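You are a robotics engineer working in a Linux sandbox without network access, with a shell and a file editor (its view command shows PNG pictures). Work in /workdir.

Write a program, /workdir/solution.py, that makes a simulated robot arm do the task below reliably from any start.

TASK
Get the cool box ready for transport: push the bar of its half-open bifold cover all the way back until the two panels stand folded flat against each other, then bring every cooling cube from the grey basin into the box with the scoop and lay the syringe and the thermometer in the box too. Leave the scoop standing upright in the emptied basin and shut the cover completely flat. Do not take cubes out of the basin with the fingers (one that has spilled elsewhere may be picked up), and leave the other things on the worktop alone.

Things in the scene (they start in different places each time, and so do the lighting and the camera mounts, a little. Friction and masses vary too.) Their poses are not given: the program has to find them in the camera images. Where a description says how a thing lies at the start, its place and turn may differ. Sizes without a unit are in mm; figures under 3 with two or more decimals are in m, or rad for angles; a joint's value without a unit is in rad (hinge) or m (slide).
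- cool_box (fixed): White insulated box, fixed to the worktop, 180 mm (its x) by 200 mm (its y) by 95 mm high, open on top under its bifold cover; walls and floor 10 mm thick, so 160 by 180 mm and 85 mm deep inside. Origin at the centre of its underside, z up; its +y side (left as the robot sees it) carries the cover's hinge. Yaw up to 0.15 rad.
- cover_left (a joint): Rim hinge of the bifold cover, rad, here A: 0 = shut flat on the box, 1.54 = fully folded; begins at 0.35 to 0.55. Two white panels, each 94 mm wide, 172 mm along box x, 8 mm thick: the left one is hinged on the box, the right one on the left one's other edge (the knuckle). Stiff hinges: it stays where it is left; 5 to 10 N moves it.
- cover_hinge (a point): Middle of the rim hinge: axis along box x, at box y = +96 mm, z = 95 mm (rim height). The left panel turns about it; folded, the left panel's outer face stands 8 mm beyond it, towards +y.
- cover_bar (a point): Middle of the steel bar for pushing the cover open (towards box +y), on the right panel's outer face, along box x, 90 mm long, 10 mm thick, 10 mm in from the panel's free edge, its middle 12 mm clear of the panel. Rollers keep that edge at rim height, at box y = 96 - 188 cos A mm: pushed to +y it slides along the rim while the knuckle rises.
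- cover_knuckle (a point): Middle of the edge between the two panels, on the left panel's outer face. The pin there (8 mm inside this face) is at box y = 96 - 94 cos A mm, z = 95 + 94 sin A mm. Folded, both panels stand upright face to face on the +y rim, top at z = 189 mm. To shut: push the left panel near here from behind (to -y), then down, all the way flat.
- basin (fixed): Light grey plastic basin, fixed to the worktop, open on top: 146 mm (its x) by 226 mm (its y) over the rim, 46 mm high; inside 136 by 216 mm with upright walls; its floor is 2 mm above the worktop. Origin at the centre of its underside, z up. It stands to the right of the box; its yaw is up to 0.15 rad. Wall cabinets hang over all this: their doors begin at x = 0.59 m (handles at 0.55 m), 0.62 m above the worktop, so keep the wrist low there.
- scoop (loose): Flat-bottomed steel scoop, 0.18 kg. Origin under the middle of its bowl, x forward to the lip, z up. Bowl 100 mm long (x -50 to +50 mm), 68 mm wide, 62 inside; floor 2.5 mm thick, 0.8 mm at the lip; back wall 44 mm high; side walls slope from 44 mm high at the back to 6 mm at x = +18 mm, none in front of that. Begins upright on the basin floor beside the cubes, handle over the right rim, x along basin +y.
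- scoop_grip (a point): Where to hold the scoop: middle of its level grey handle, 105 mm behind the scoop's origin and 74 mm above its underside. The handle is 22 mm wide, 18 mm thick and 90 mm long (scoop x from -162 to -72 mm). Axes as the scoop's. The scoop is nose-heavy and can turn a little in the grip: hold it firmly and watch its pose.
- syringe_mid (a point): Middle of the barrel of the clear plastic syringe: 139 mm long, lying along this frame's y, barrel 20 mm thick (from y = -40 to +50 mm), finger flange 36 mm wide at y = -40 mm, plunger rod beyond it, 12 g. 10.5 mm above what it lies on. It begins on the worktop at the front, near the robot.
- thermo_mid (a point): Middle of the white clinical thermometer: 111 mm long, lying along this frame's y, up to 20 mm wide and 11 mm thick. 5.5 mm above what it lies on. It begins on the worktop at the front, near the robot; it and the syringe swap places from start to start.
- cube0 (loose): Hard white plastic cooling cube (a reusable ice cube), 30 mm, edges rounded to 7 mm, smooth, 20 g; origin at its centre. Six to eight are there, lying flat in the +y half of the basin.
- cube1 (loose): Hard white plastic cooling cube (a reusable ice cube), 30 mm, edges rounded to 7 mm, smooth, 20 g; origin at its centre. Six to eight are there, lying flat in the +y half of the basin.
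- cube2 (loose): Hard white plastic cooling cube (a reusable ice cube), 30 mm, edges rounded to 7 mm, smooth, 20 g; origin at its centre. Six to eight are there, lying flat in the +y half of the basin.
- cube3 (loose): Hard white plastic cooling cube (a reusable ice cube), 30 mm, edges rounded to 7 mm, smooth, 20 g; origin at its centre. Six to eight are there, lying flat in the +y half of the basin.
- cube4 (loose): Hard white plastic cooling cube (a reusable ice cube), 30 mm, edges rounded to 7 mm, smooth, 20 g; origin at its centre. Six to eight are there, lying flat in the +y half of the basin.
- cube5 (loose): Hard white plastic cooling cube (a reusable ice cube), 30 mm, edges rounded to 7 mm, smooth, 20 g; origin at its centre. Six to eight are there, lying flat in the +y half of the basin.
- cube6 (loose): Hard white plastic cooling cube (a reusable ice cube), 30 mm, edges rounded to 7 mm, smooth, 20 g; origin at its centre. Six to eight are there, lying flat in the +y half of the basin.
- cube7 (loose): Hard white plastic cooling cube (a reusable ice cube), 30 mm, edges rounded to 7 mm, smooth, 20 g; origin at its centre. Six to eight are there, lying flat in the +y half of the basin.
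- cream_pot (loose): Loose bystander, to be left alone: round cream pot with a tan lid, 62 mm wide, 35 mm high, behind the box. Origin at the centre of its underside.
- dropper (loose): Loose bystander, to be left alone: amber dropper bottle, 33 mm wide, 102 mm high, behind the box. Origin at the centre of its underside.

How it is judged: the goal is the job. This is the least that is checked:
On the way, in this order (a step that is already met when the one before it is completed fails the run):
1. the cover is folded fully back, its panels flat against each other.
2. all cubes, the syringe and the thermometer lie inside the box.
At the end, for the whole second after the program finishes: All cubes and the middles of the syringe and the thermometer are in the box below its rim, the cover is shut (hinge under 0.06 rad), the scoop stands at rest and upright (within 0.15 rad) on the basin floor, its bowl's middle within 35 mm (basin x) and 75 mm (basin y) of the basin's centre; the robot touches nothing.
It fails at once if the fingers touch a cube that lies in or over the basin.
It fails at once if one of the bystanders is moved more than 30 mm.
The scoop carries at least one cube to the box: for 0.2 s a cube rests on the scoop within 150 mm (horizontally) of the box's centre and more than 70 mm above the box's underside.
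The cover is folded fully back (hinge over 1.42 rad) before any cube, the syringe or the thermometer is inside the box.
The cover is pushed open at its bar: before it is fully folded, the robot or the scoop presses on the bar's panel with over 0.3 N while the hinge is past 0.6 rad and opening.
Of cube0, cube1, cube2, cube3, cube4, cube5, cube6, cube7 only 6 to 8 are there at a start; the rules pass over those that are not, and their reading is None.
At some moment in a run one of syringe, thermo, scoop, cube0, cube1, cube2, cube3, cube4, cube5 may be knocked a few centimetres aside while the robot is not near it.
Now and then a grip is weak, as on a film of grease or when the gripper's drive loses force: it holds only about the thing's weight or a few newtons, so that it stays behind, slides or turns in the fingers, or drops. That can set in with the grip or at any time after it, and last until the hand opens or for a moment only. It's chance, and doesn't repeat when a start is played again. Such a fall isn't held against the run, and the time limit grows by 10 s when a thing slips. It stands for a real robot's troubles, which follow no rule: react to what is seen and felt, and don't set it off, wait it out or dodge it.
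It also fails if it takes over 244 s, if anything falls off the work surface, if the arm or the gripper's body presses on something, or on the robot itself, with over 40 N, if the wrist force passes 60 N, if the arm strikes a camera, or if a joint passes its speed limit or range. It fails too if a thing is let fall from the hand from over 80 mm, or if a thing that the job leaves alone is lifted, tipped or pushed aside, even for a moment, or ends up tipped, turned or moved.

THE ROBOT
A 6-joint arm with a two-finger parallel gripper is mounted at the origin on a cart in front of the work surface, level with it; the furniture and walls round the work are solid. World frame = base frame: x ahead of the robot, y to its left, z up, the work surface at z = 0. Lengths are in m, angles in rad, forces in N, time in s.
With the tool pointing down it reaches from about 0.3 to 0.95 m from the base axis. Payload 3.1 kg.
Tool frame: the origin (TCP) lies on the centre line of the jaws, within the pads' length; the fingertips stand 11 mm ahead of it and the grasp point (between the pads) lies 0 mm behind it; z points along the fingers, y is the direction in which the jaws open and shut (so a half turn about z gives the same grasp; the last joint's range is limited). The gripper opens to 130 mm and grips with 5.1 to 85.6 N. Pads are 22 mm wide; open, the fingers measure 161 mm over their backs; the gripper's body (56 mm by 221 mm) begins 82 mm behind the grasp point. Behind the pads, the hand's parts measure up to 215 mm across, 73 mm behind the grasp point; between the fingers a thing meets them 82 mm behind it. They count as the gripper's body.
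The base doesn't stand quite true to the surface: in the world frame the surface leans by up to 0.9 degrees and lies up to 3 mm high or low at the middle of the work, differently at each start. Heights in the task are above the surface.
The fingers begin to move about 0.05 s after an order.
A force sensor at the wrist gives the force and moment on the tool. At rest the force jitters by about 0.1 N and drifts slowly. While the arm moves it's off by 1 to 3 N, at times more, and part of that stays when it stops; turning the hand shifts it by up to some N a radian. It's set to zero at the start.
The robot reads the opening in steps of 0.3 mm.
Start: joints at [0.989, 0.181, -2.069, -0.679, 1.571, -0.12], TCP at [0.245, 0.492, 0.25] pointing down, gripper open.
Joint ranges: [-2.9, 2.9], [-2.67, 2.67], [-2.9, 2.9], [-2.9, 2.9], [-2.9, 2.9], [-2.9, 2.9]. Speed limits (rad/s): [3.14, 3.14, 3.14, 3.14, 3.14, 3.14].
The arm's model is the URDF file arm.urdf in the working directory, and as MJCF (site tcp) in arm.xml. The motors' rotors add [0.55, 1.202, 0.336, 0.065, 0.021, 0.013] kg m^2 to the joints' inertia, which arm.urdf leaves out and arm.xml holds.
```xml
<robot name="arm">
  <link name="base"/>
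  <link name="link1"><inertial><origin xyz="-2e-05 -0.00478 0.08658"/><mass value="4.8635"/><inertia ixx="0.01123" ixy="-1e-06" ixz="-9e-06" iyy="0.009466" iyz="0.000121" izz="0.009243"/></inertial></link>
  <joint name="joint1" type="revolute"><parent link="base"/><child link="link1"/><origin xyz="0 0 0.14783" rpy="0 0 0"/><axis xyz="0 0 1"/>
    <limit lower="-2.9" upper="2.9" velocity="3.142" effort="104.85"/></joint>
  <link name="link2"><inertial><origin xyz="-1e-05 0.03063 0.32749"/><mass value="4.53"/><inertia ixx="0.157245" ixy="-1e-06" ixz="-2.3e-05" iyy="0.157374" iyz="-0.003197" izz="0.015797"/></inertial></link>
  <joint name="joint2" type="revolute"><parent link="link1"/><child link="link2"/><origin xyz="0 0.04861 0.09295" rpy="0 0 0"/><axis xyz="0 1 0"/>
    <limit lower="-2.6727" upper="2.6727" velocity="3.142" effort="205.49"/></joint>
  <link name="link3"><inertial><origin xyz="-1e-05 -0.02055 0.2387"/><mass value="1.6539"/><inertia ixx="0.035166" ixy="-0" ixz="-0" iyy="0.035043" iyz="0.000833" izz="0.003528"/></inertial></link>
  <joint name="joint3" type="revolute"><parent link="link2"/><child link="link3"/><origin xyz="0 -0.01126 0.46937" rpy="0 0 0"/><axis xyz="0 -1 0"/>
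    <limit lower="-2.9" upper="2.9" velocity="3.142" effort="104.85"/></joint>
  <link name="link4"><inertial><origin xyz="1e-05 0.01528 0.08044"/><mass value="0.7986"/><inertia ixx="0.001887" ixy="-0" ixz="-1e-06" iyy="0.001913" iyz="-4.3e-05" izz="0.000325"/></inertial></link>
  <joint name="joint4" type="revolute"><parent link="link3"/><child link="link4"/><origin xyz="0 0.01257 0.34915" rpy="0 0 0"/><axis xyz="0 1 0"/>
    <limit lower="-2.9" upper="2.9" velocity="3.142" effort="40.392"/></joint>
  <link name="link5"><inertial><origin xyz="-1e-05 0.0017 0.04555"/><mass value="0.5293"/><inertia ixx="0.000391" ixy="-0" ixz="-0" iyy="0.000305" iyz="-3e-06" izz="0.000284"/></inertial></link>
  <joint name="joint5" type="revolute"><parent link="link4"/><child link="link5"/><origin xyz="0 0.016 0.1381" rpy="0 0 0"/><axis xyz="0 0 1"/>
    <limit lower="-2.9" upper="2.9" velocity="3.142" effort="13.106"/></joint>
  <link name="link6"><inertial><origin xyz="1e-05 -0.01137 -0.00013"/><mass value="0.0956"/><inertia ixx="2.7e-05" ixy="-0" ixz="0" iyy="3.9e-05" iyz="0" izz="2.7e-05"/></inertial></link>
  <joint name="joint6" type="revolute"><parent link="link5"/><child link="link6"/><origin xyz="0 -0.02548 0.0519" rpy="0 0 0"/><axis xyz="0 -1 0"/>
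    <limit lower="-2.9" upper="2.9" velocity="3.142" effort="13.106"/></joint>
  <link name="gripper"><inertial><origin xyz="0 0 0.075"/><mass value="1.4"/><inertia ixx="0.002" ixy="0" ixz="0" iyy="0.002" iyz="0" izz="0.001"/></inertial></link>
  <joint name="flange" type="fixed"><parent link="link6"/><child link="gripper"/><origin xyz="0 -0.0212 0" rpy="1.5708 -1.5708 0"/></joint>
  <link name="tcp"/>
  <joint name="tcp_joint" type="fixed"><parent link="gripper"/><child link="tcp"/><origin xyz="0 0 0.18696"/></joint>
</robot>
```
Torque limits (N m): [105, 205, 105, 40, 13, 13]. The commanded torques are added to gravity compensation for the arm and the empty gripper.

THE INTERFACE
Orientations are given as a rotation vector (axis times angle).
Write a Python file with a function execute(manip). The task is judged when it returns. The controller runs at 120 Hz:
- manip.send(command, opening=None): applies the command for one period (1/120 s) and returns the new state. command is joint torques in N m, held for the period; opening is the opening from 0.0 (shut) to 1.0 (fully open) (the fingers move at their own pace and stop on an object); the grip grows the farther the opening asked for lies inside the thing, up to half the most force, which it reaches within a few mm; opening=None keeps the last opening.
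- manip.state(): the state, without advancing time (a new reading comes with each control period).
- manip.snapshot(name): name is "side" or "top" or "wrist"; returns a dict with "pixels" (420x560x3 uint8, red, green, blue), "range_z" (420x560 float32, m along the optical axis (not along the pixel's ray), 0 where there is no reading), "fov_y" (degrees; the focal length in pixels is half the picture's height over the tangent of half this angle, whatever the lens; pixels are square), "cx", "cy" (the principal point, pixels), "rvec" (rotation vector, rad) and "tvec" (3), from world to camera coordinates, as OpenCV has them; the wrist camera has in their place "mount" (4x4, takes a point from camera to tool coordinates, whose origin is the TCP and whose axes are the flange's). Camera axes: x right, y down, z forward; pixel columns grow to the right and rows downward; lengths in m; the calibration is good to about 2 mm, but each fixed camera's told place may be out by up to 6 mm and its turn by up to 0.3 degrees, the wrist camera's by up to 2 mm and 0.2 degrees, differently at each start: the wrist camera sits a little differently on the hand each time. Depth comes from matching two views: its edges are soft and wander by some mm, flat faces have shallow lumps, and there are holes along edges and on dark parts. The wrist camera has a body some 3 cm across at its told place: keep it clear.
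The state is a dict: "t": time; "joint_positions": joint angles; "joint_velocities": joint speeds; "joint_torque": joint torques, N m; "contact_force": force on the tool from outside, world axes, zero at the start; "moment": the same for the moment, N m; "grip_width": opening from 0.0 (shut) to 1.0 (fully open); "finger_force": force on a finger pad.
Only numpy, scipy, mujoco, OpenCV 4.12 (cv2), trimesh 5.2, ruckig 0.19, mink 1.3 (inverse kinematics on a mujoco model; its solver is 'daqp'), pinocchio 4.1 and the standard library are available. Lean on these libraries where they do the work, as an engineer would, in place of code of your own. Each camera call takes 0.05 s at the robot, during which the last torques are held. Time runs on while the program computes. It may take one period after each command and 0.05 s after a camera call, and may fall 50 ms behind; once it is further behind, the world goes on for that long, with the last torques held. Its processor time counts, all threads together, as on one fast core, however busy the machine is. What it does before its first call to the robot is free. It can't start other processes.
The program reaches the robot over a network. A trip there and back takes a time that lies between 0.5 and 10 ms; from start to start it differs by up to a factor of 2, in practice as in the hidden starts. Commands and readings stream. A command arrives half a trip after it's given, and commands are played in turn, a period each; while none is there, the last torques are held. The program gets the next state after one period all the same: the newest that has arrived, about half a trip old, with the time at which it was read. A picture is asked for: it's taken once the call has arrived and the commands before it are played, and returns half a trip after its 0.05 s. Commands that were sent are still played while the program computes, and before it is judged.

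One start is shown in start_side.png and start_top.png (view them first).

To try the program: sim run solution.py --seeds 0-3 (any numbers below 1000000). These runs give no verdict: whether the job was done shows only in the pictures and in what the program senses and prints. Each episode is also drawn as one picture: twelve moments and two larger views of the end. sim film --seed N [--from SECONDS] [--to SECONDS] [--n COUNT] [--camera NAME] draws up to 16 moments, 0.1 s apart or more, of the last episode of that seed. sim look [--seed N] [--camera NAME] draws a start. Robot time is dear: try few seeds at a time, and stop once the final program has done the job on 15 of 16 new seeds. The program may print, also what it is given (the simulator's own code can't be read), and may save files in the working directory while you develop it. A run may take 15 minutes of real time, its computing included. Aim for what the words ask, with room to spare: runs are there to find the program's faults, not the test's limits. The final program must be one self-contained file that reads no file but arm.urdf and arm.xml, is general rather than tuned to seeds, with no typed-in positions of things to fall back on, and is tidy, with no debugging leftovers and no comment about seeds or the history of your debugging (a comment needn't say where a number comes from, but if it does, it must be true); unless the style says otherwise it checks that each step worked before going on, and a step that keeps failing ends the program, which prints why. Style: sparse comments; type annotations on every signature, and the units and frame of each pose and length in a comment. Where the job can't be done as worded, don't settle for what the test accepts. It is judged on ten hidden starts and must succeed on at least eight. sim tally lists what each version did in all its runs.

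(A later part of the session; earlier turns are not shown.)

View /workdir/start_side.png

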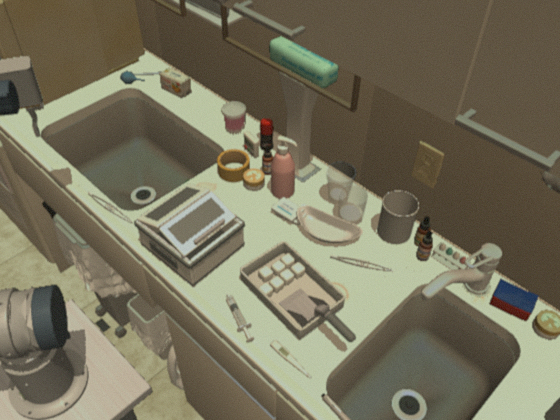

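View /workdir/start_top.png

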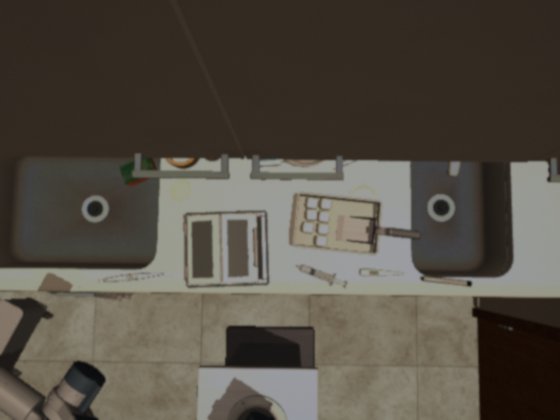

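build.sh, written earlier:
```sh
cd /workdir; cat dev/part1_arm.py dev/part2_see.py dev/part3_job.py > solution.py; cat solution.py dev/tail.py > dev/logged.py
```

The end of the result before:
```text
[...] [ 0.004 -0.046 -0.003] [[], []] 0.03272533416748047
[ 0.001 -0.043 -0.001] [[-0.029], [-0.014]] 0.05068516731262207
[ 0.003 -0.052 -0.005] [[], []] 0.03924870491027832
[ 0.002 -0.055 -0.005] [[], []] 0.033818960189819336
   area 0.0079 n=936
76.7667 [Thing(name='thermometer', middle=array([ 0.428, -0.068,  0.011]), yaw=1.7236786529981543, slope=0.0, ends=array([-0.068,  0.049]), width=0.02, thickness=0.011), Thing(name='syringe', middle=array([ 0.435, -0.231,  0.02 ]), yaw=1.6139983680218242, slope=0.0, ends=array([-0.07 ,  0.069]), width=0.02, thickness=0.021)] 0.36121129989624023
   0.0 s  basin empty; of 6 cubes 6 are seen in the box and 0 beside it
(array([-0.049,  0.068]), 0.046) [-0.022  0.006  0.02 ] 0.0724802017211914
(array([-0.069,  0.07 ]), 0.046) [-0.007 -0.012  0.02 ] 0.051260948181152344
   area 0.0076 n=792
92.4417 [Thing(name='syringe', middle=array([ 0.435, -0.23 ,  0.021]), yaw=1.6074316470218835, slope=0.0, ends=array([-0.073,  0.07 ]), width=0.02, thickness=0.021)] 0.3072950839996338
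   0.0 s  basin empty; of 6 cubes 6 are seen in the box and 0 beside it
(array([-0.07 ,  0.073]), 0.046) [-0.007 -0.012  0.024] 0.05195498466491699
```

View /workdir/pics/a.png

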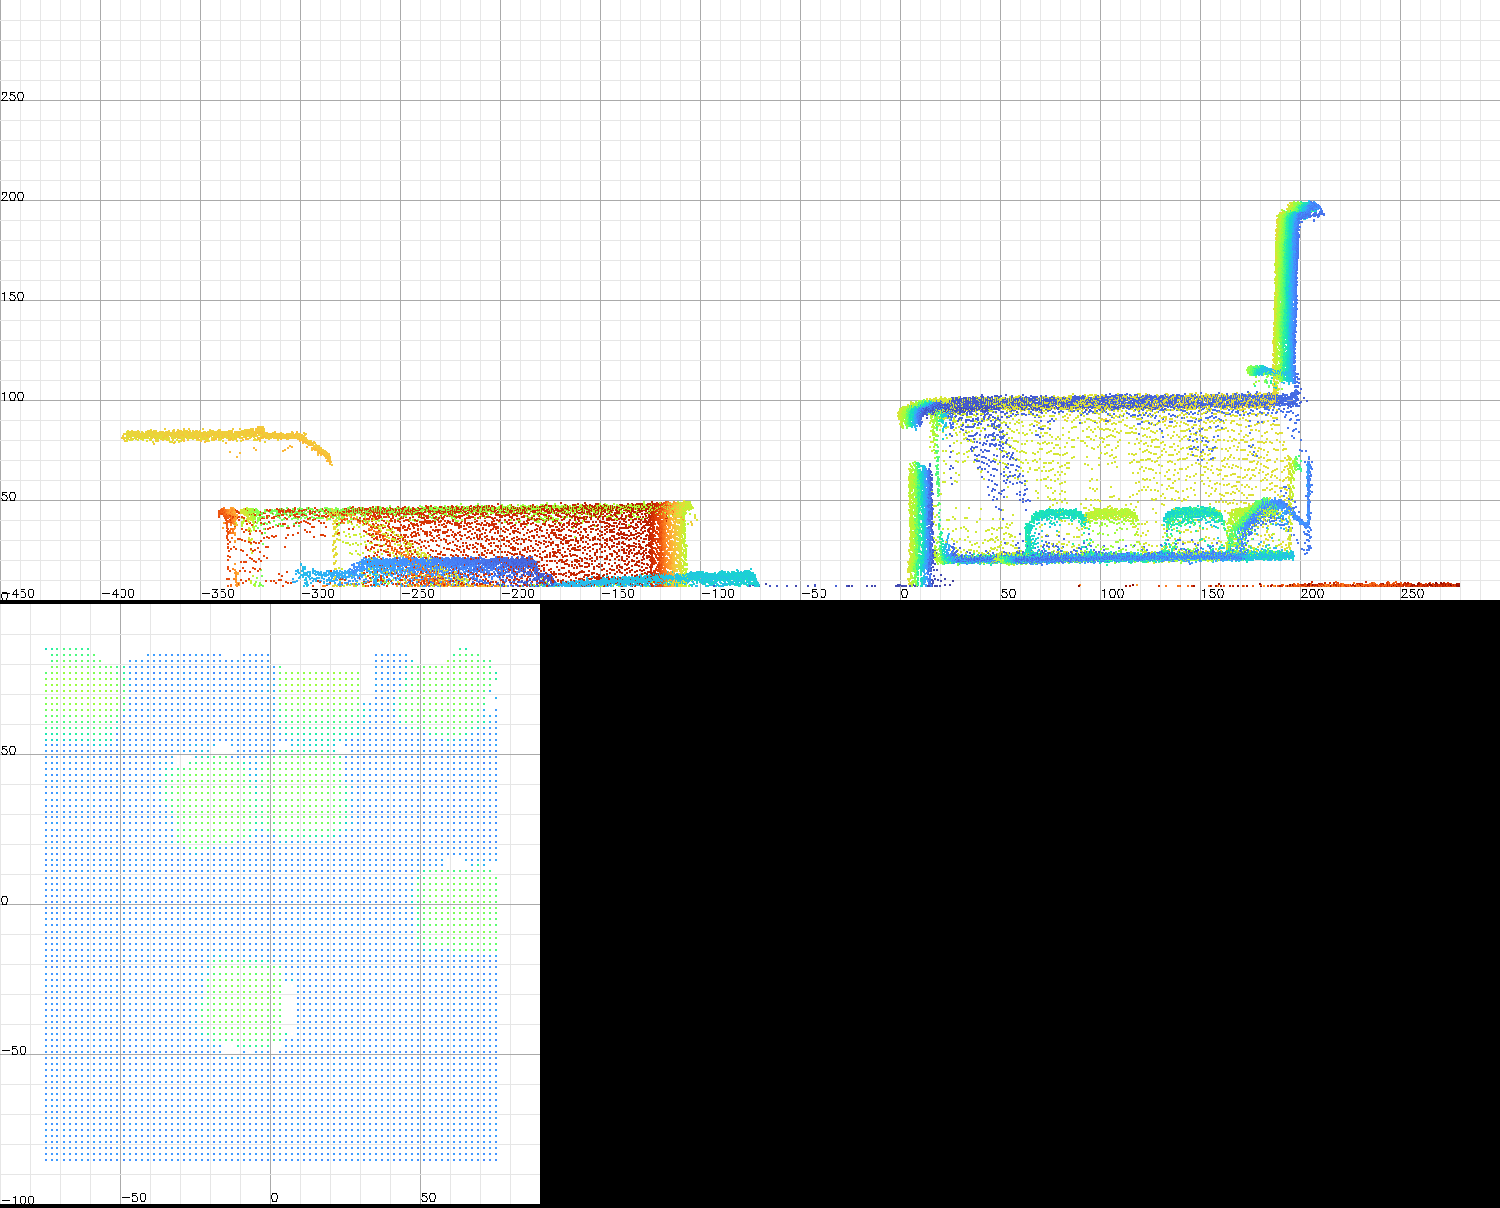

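```bash
cd /workdir; cat >> dev/tail.py <<'E'

import os as _os, json as _json
_F=[]
if _os.path.exists('dev/faults.json'):
    for _i,_f in enumerate(_json.load(open('dev/faults.json'))):
        try: _os.close(_os.open('dev/claim%d'%_i,_os.O_CREAT|_os.O_EXCL))
        except FileExistsError: continue
        _F=_f; break
_calls={}; _act=[]
def _arm_fault(name):
    f=getattr(Job,name)
    def g(self,*a,**k):
        _calls[name]=_calls.get(name,0)+1
        for n,i,delay,kind,dur in _F:
            if n==name and i==_calls[name]: _act.append(dict(t=self.arm.time+delay,kind=kind,dur=dur,w=None))
        return f(self,*a,**k)
    setattr(Job,name,g)
for _n in('pour','dig','lay_in_box','scan_basin'): _arm_fault(_n)
_send2=Arm.send
def _s2(self,tq):
    keep=self.opening
    for f in list(_act):
        if self.time>f['t']:
            if f['w'] is None: f['w']=self.width; print('   INJECT',f)
            if self.time>f['t']+f['dur'] or keep>0.05 or (self.state['finger_force']<.1 and self.time>f['t']+.4): _act.remove(f)
            else: self.opening=(f['w']+f['kind']*1e-3)/MAX_OPENING
    try: _send2(self,tq)
    finally: self.opening=keep
Arm.send=_s2
E
cat > dev/faults.json <<'E'
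[[["pour",1,1.2,-0.25,99],["lay_in_box",1,1.2,3,0.3]],
 [["pour",1,1.25,2,0.35]],
 [["pour",2,3.0,2,0.35],["lay_in_box",2,1.5,3,0.3]],
 [["pour",1,0.2,2,0.35],["lay_in_box",2,0.9,3,0.3]]]
E
rm -f dev/claim* data/s*.pkl; sh dev/build.sh; time sim run dev/logged.py --seeds 6-9
```

```text
seed 6: stopped at 85.43 s: the force at the wrist passed 60 N (85.43 s, 2.89 s of it while the program computed)
  peaks (forces smoothed over 0.04 s; joint_speed as a share of its limit): {'wrist_N': 61.2, 'joint_speed': 0.63}
  printed:
       4.9 s  8 cubes in the basin, cover at 0.55 rad
      13.4 s  cover pushed back to 1.54 rad
      27.7 s  scooped 4 of 8 cubes
       INJECT {'t': 28.8917, 'kind': -0.25, 'dur': 99, 'w': 0.021650713299585827}
      31.1 s  taking the scoop anew: the grip gave way
      44.9 s  taking the scoop anew: the scoop sits askew in the hand
      63.3 s  scooped 4 of 4 cubes
      78.8 s  basin empty; of 8 cubes 8 are seen in the box and 0 beside it
      85.2 s  thermometer: the fingers missed it
    log r77195
seed 7: stopped at 116.30 s: the program stopped with an error, or used up its computing time (116.3 s, 2.88 s of it while the program computed)
  peaks (forces smoothed over 0.04 s; joint_speed as a share of its limit): {'wrist_N': 17.15, 'joint_speed': 0.76}
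  printed:
    Traceback (most recent call last):
      File "/workdir/dev/logged.py", line 1478, in execute
        job.run()
        ~~~~~~~^^
      File "/workdir/dev/logged.py", line 1516, in _r
        pickle.dump(dict(_D,log=np.array(_D['log'])),open('data/%s.pkl'%n,'wb'))
        ~~~~~~~~~~~^^^^^^^^^^^^^^^^^^^^^^^^^^^^^^^^^^^^^^^^^^^^^^^^^^^^^^^^^^^^^
    OSError: [Errno 27] File too large
       5.0 s  8 cubes in the basin, cover at 0.42 rad
      13.5 s  cover pushed back to 1.55 rad
      27.6 s  scooped 4 of 8 cubes
      42.5 s  scooped 4 of 4 cubes
       INJECT {'t': 45.5, 'kind': 2, 'dur': 0.35, 'w': 0.021650713299585827}
      45.6 s  taking the scoop anew: the grip gave way
      77.1 s  basin empty; of 8 cubes 8 are seen in the box and 0 beside it
      87.7 s  thermometer laid in the box
       INJECT {'t': 97.5583, 'kind': 3, 'dur': 0.3, 'w': 0.01827657616198804}
      98.0 s  syringe: it dropped from the fingers
     114.6 s  cover pushed shut to 0.01 rad
    log r91969
seed 8: ran (61.14 s, 2.46 s of it while the program computed)
  peaks (forces smoothed over 0.04 s; joint_speed as a share of its limit): {'wrist_N': 27.28, 'joint_speed': 0.75}
  printed:
       5.0 s  6 cubes in the basin, cover at 0.53 rad
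      13.5 s  cover pushed back to 1.54 rad
      18.1 s  taking the scoop anew: the grip gave way
      32.9 s  scooped 3 of 6 cubes
       INJECT {'t': 33.066700000000004, 'kind': 2, 'dur': 0.35, 'w': 0.021650713299585827}
      33.1 s  taking the scoop anew: the grip gave way
      33.5 s  on the way back it dropped from the fingers
      48.3 s  scooped 3 of 5 cubes
    log r4545
      59.6 s  giving up: a move would pass a joint's range or speed limit
seed 9: stopped at 156.45 s: the program stopped with an error, or used up its computing time (156.45 s, 5.45 s of it while the program computed)
  peaks (forces smoothed over 0.04 s; joint_speed as a share of its limit): {'wrist_N': 14.08, 'joint_speed': 0.74}
  printed:
    Traceback (most recent call last):
      File "/workdir/dev/logged.py", line 1510, in _r
        try: _run(self)
             ~~~~^^^^^^
      File "/workdir/dev/logged.py", line 900, in run
        if self.pack_by_hand():
           ~~~~~~~~~~~~~~~~~^^
      File "/workdir/dev/logged.py", line 1388, in pack_by_hand
        raise Failure("not everything could be laid in the box")
    program.Failure: not everything could be laid in the box
    
    During handling of the above exception, another exception occurred:
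    
    Traceback (most recent call last):
      File "/workdir/dev/logged.py", line 1478, in execute
        job.run()
        ~~~~~~~^^
      File "/workdir/dev/logged.py", line 1516, in _r
        pickle.dump(dict(_D,log=np.array(_D['log'])),open('data/%s.pkl'%n,'wb'))
        ~~~~~~~~~~~^^^^^^^^^^^^^^^^^^^^^^^^^^^^^^^^^^^^^^^^^^^^^^^^^^^^^^^^^^^^^
    OSError: [Errno 27] File too large
       4.9 s  7 cubes in the basin, cover at 0.43 rad
      13.6 s  cover pushed back to 1.54 rad
      27.6 s  scooped 4 of 7 cubes
       INJECT {'t': 28.8167, 'kind': 2, 'dur': 0.35, 'w': 0.021650713299585827}
      28.9 s  taking the scoop anew: the grip gave way
      29.3 s  on the way back it dropped from the fingers
      58.3 s  scooped 3 of 3 cubes
      74.0 s  basin empty; of 7 cubes 5 are seen in the box and 2 beside it
      80.8 s  cube: there was no room for the fingers
      87.4 s  basin empty; of 7 cubes 5 are seen in the box and 2 beside it
      93.7 s  cube: there was no room for the fingers
     100.6 s  basin empty; of 7 cubes 5 are seen in the box and 2 beside it
     104.2 s  cube: there was no room for the fingers
     111.0 s  basin empty; of 7 cubes 5 are seen in the box and 2 beside it
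     114.5 s  cube: there was no room for the fingers
     121.3 s  basin empty; of 7 cubes 5 are seen in the box and 2 beside it
     124.8 s  cube: there was no room for the fingers
     131.6 s  basin empty; of 7 cubes 5 are seen in the box and 2 beside it
     135.2 s  cube: there was no room for the fingers
     141.9 s  basin empty; of 7 cubes 5 are seen in the box and 2 beside it
     145.4 s  cube: there was no room for the fingers
     152.2 s  basin empty; of 7 cubes 5 are seen in the box and 2 beside it
     155.8 s  cube: there was no room for the fingers
    log r32858
seed 6 drawn, picture: /workdir/pics/film_13_6.png
seed 7 drawn, picture: /workdir/pics/film_13_7.png
seed 8 drawn, picture: /workdir/pics/film_13_8.png
seed 9 drawn, picture: /workdir/pics/film_13_9.png
4 run

real	5m13.488s
user	0m0.030s
sys	0m0.015s
```

```bash
cd /workdir; ls -l data; python dev/lg.py r77195 27 86 | grep -v check_; cp pics/b.png pics/c2.png;  python dev/lg.py r77195 76 86 >/dev/null; cp pics/a.png pics/c1.png; cp pics/b.png pics/c3.png; python dev/lg.py r4545 28 60; sim film --seed 9 --from 28.5 --to 76 --n 16
```

View /workdir/pics/c2.png

View /workdir/pics/c1.png

View /workdir/pics/c3.png

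View /workdir/pics/b.png

View /workdir/pics/film_13_9.png

```text
total 523876
-rw-r--r-- 1 agent agent 59823640 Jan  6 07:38 r15439.pkl
-rw-r--r-- 1 agent agent 66607060 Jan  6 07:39 r21206.pkl
-rw-r--r-- 1 agent agent 67108864 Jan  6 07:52 r32858.pkl
-rw-r--r-- 1 agent agent 45714686 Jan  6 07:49 r4545.pkl
-rw-r--r-- 1 agent agent 59785498 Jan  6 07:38 r65153.pkl
-rw-r--r-- 1 agent agent 64330409 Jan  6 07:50 r77195.pkl
-rw-r--r-- 1 agent agent 67108864 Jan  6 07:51 r91969.pkl
-rw-r--r-- 1 agent agent 52987143 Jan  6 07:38 r92992.pkl
-rw-r--r-- 1 agent agent 52954719 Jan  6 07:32 r96664.pkl
picture: /workdir/pics/part_0_9.png
Traceback (most recent call last):
  File "/workdir/dev/lg.py", line 4, in <module>
    D=pickle.load(open('data/%s.pkl'%sys.argv[1],'rb'));L=D['log']
ModuleNotFoundError: No module named 'program'
Traceback (most recent call last):
  File "/workdir/dev/lg.py", line 4, in <module>
    D=pickle.load(open('data/%s.pkl'%sys.argv[1],'rb'));L=D['log']
ModuleNotFoundError: No module named 'program'
Traceback (most recent call last):
  File "/workdir/dev/lg.py", line 4, in <module>
    D=pickle.load(open('data/%s.pkl'%sys.argv[1],'rb'));L=D['log']
ModuleNotFoundError: No module named 'program'
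```

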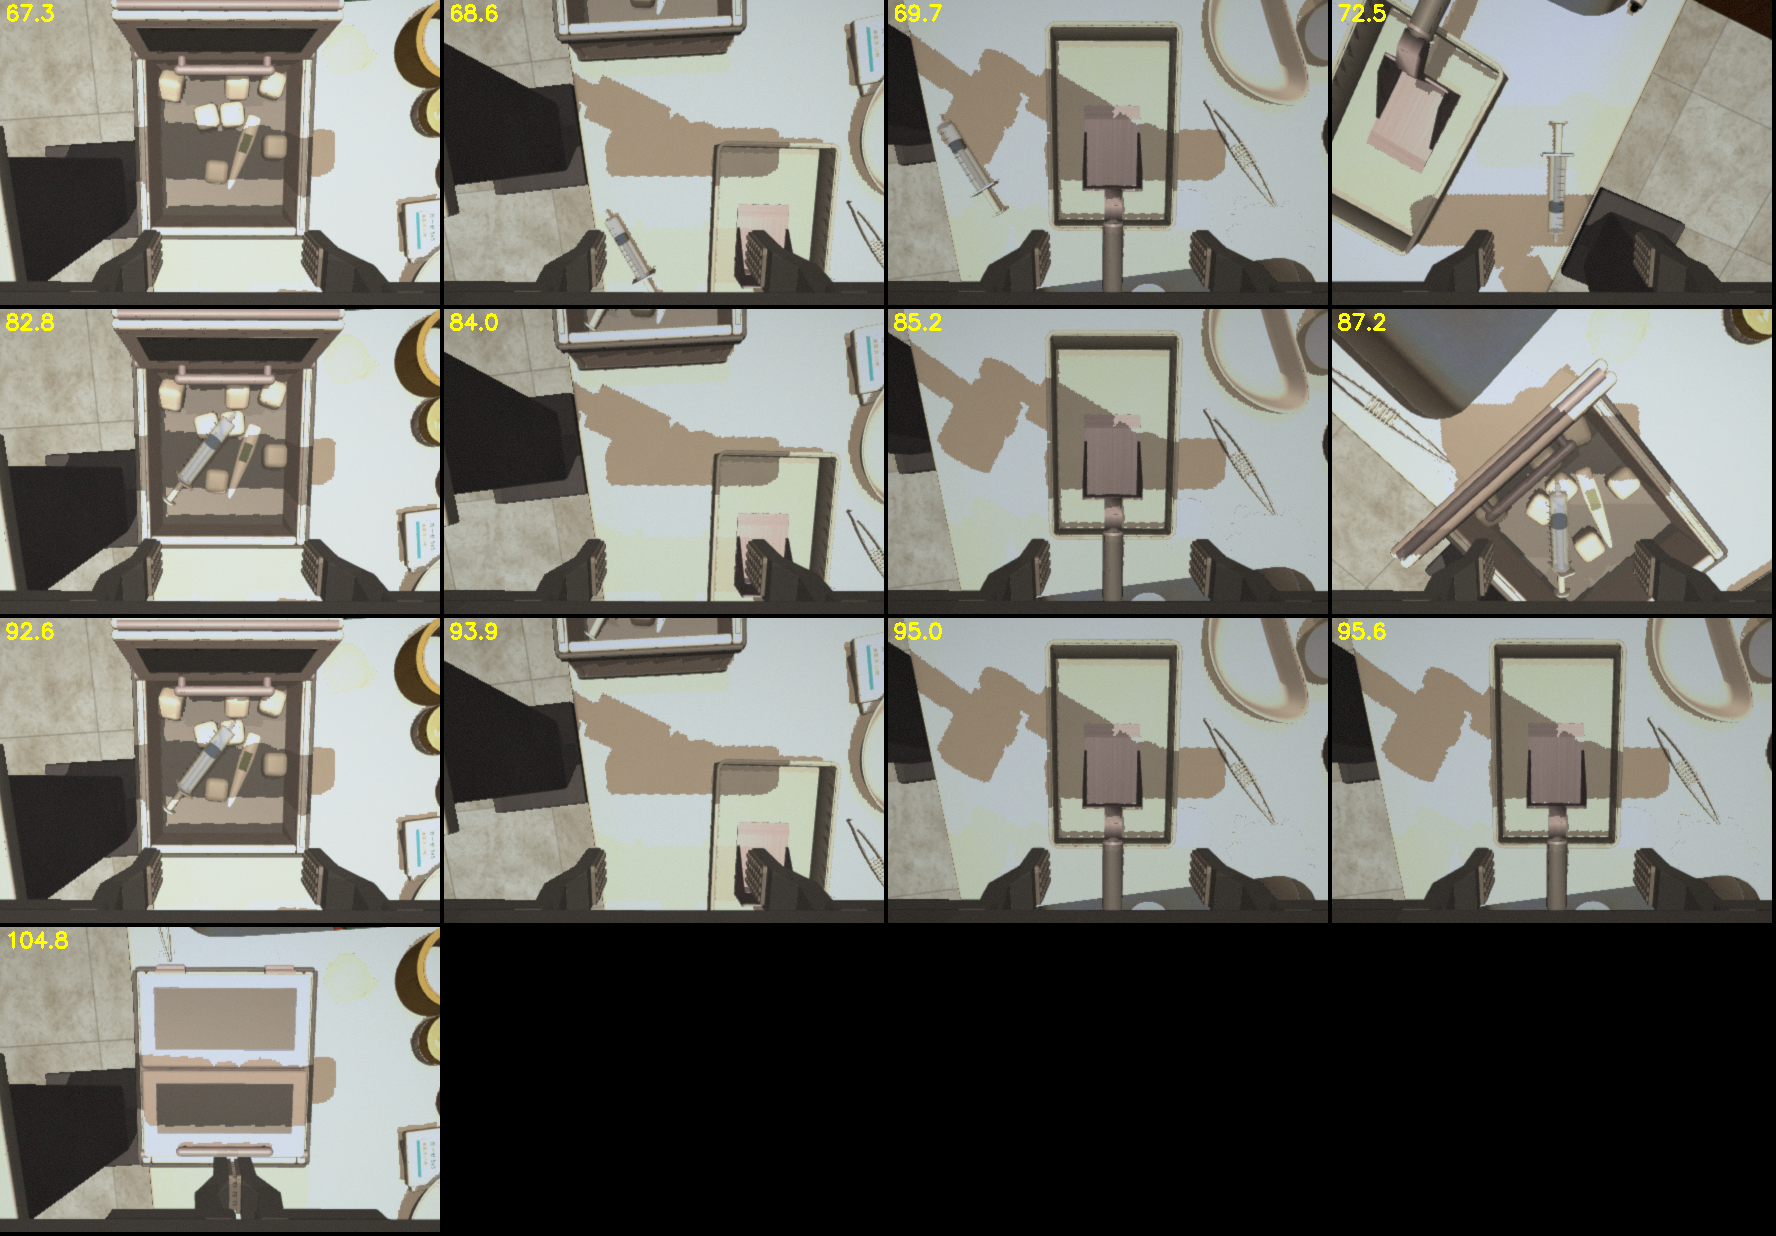

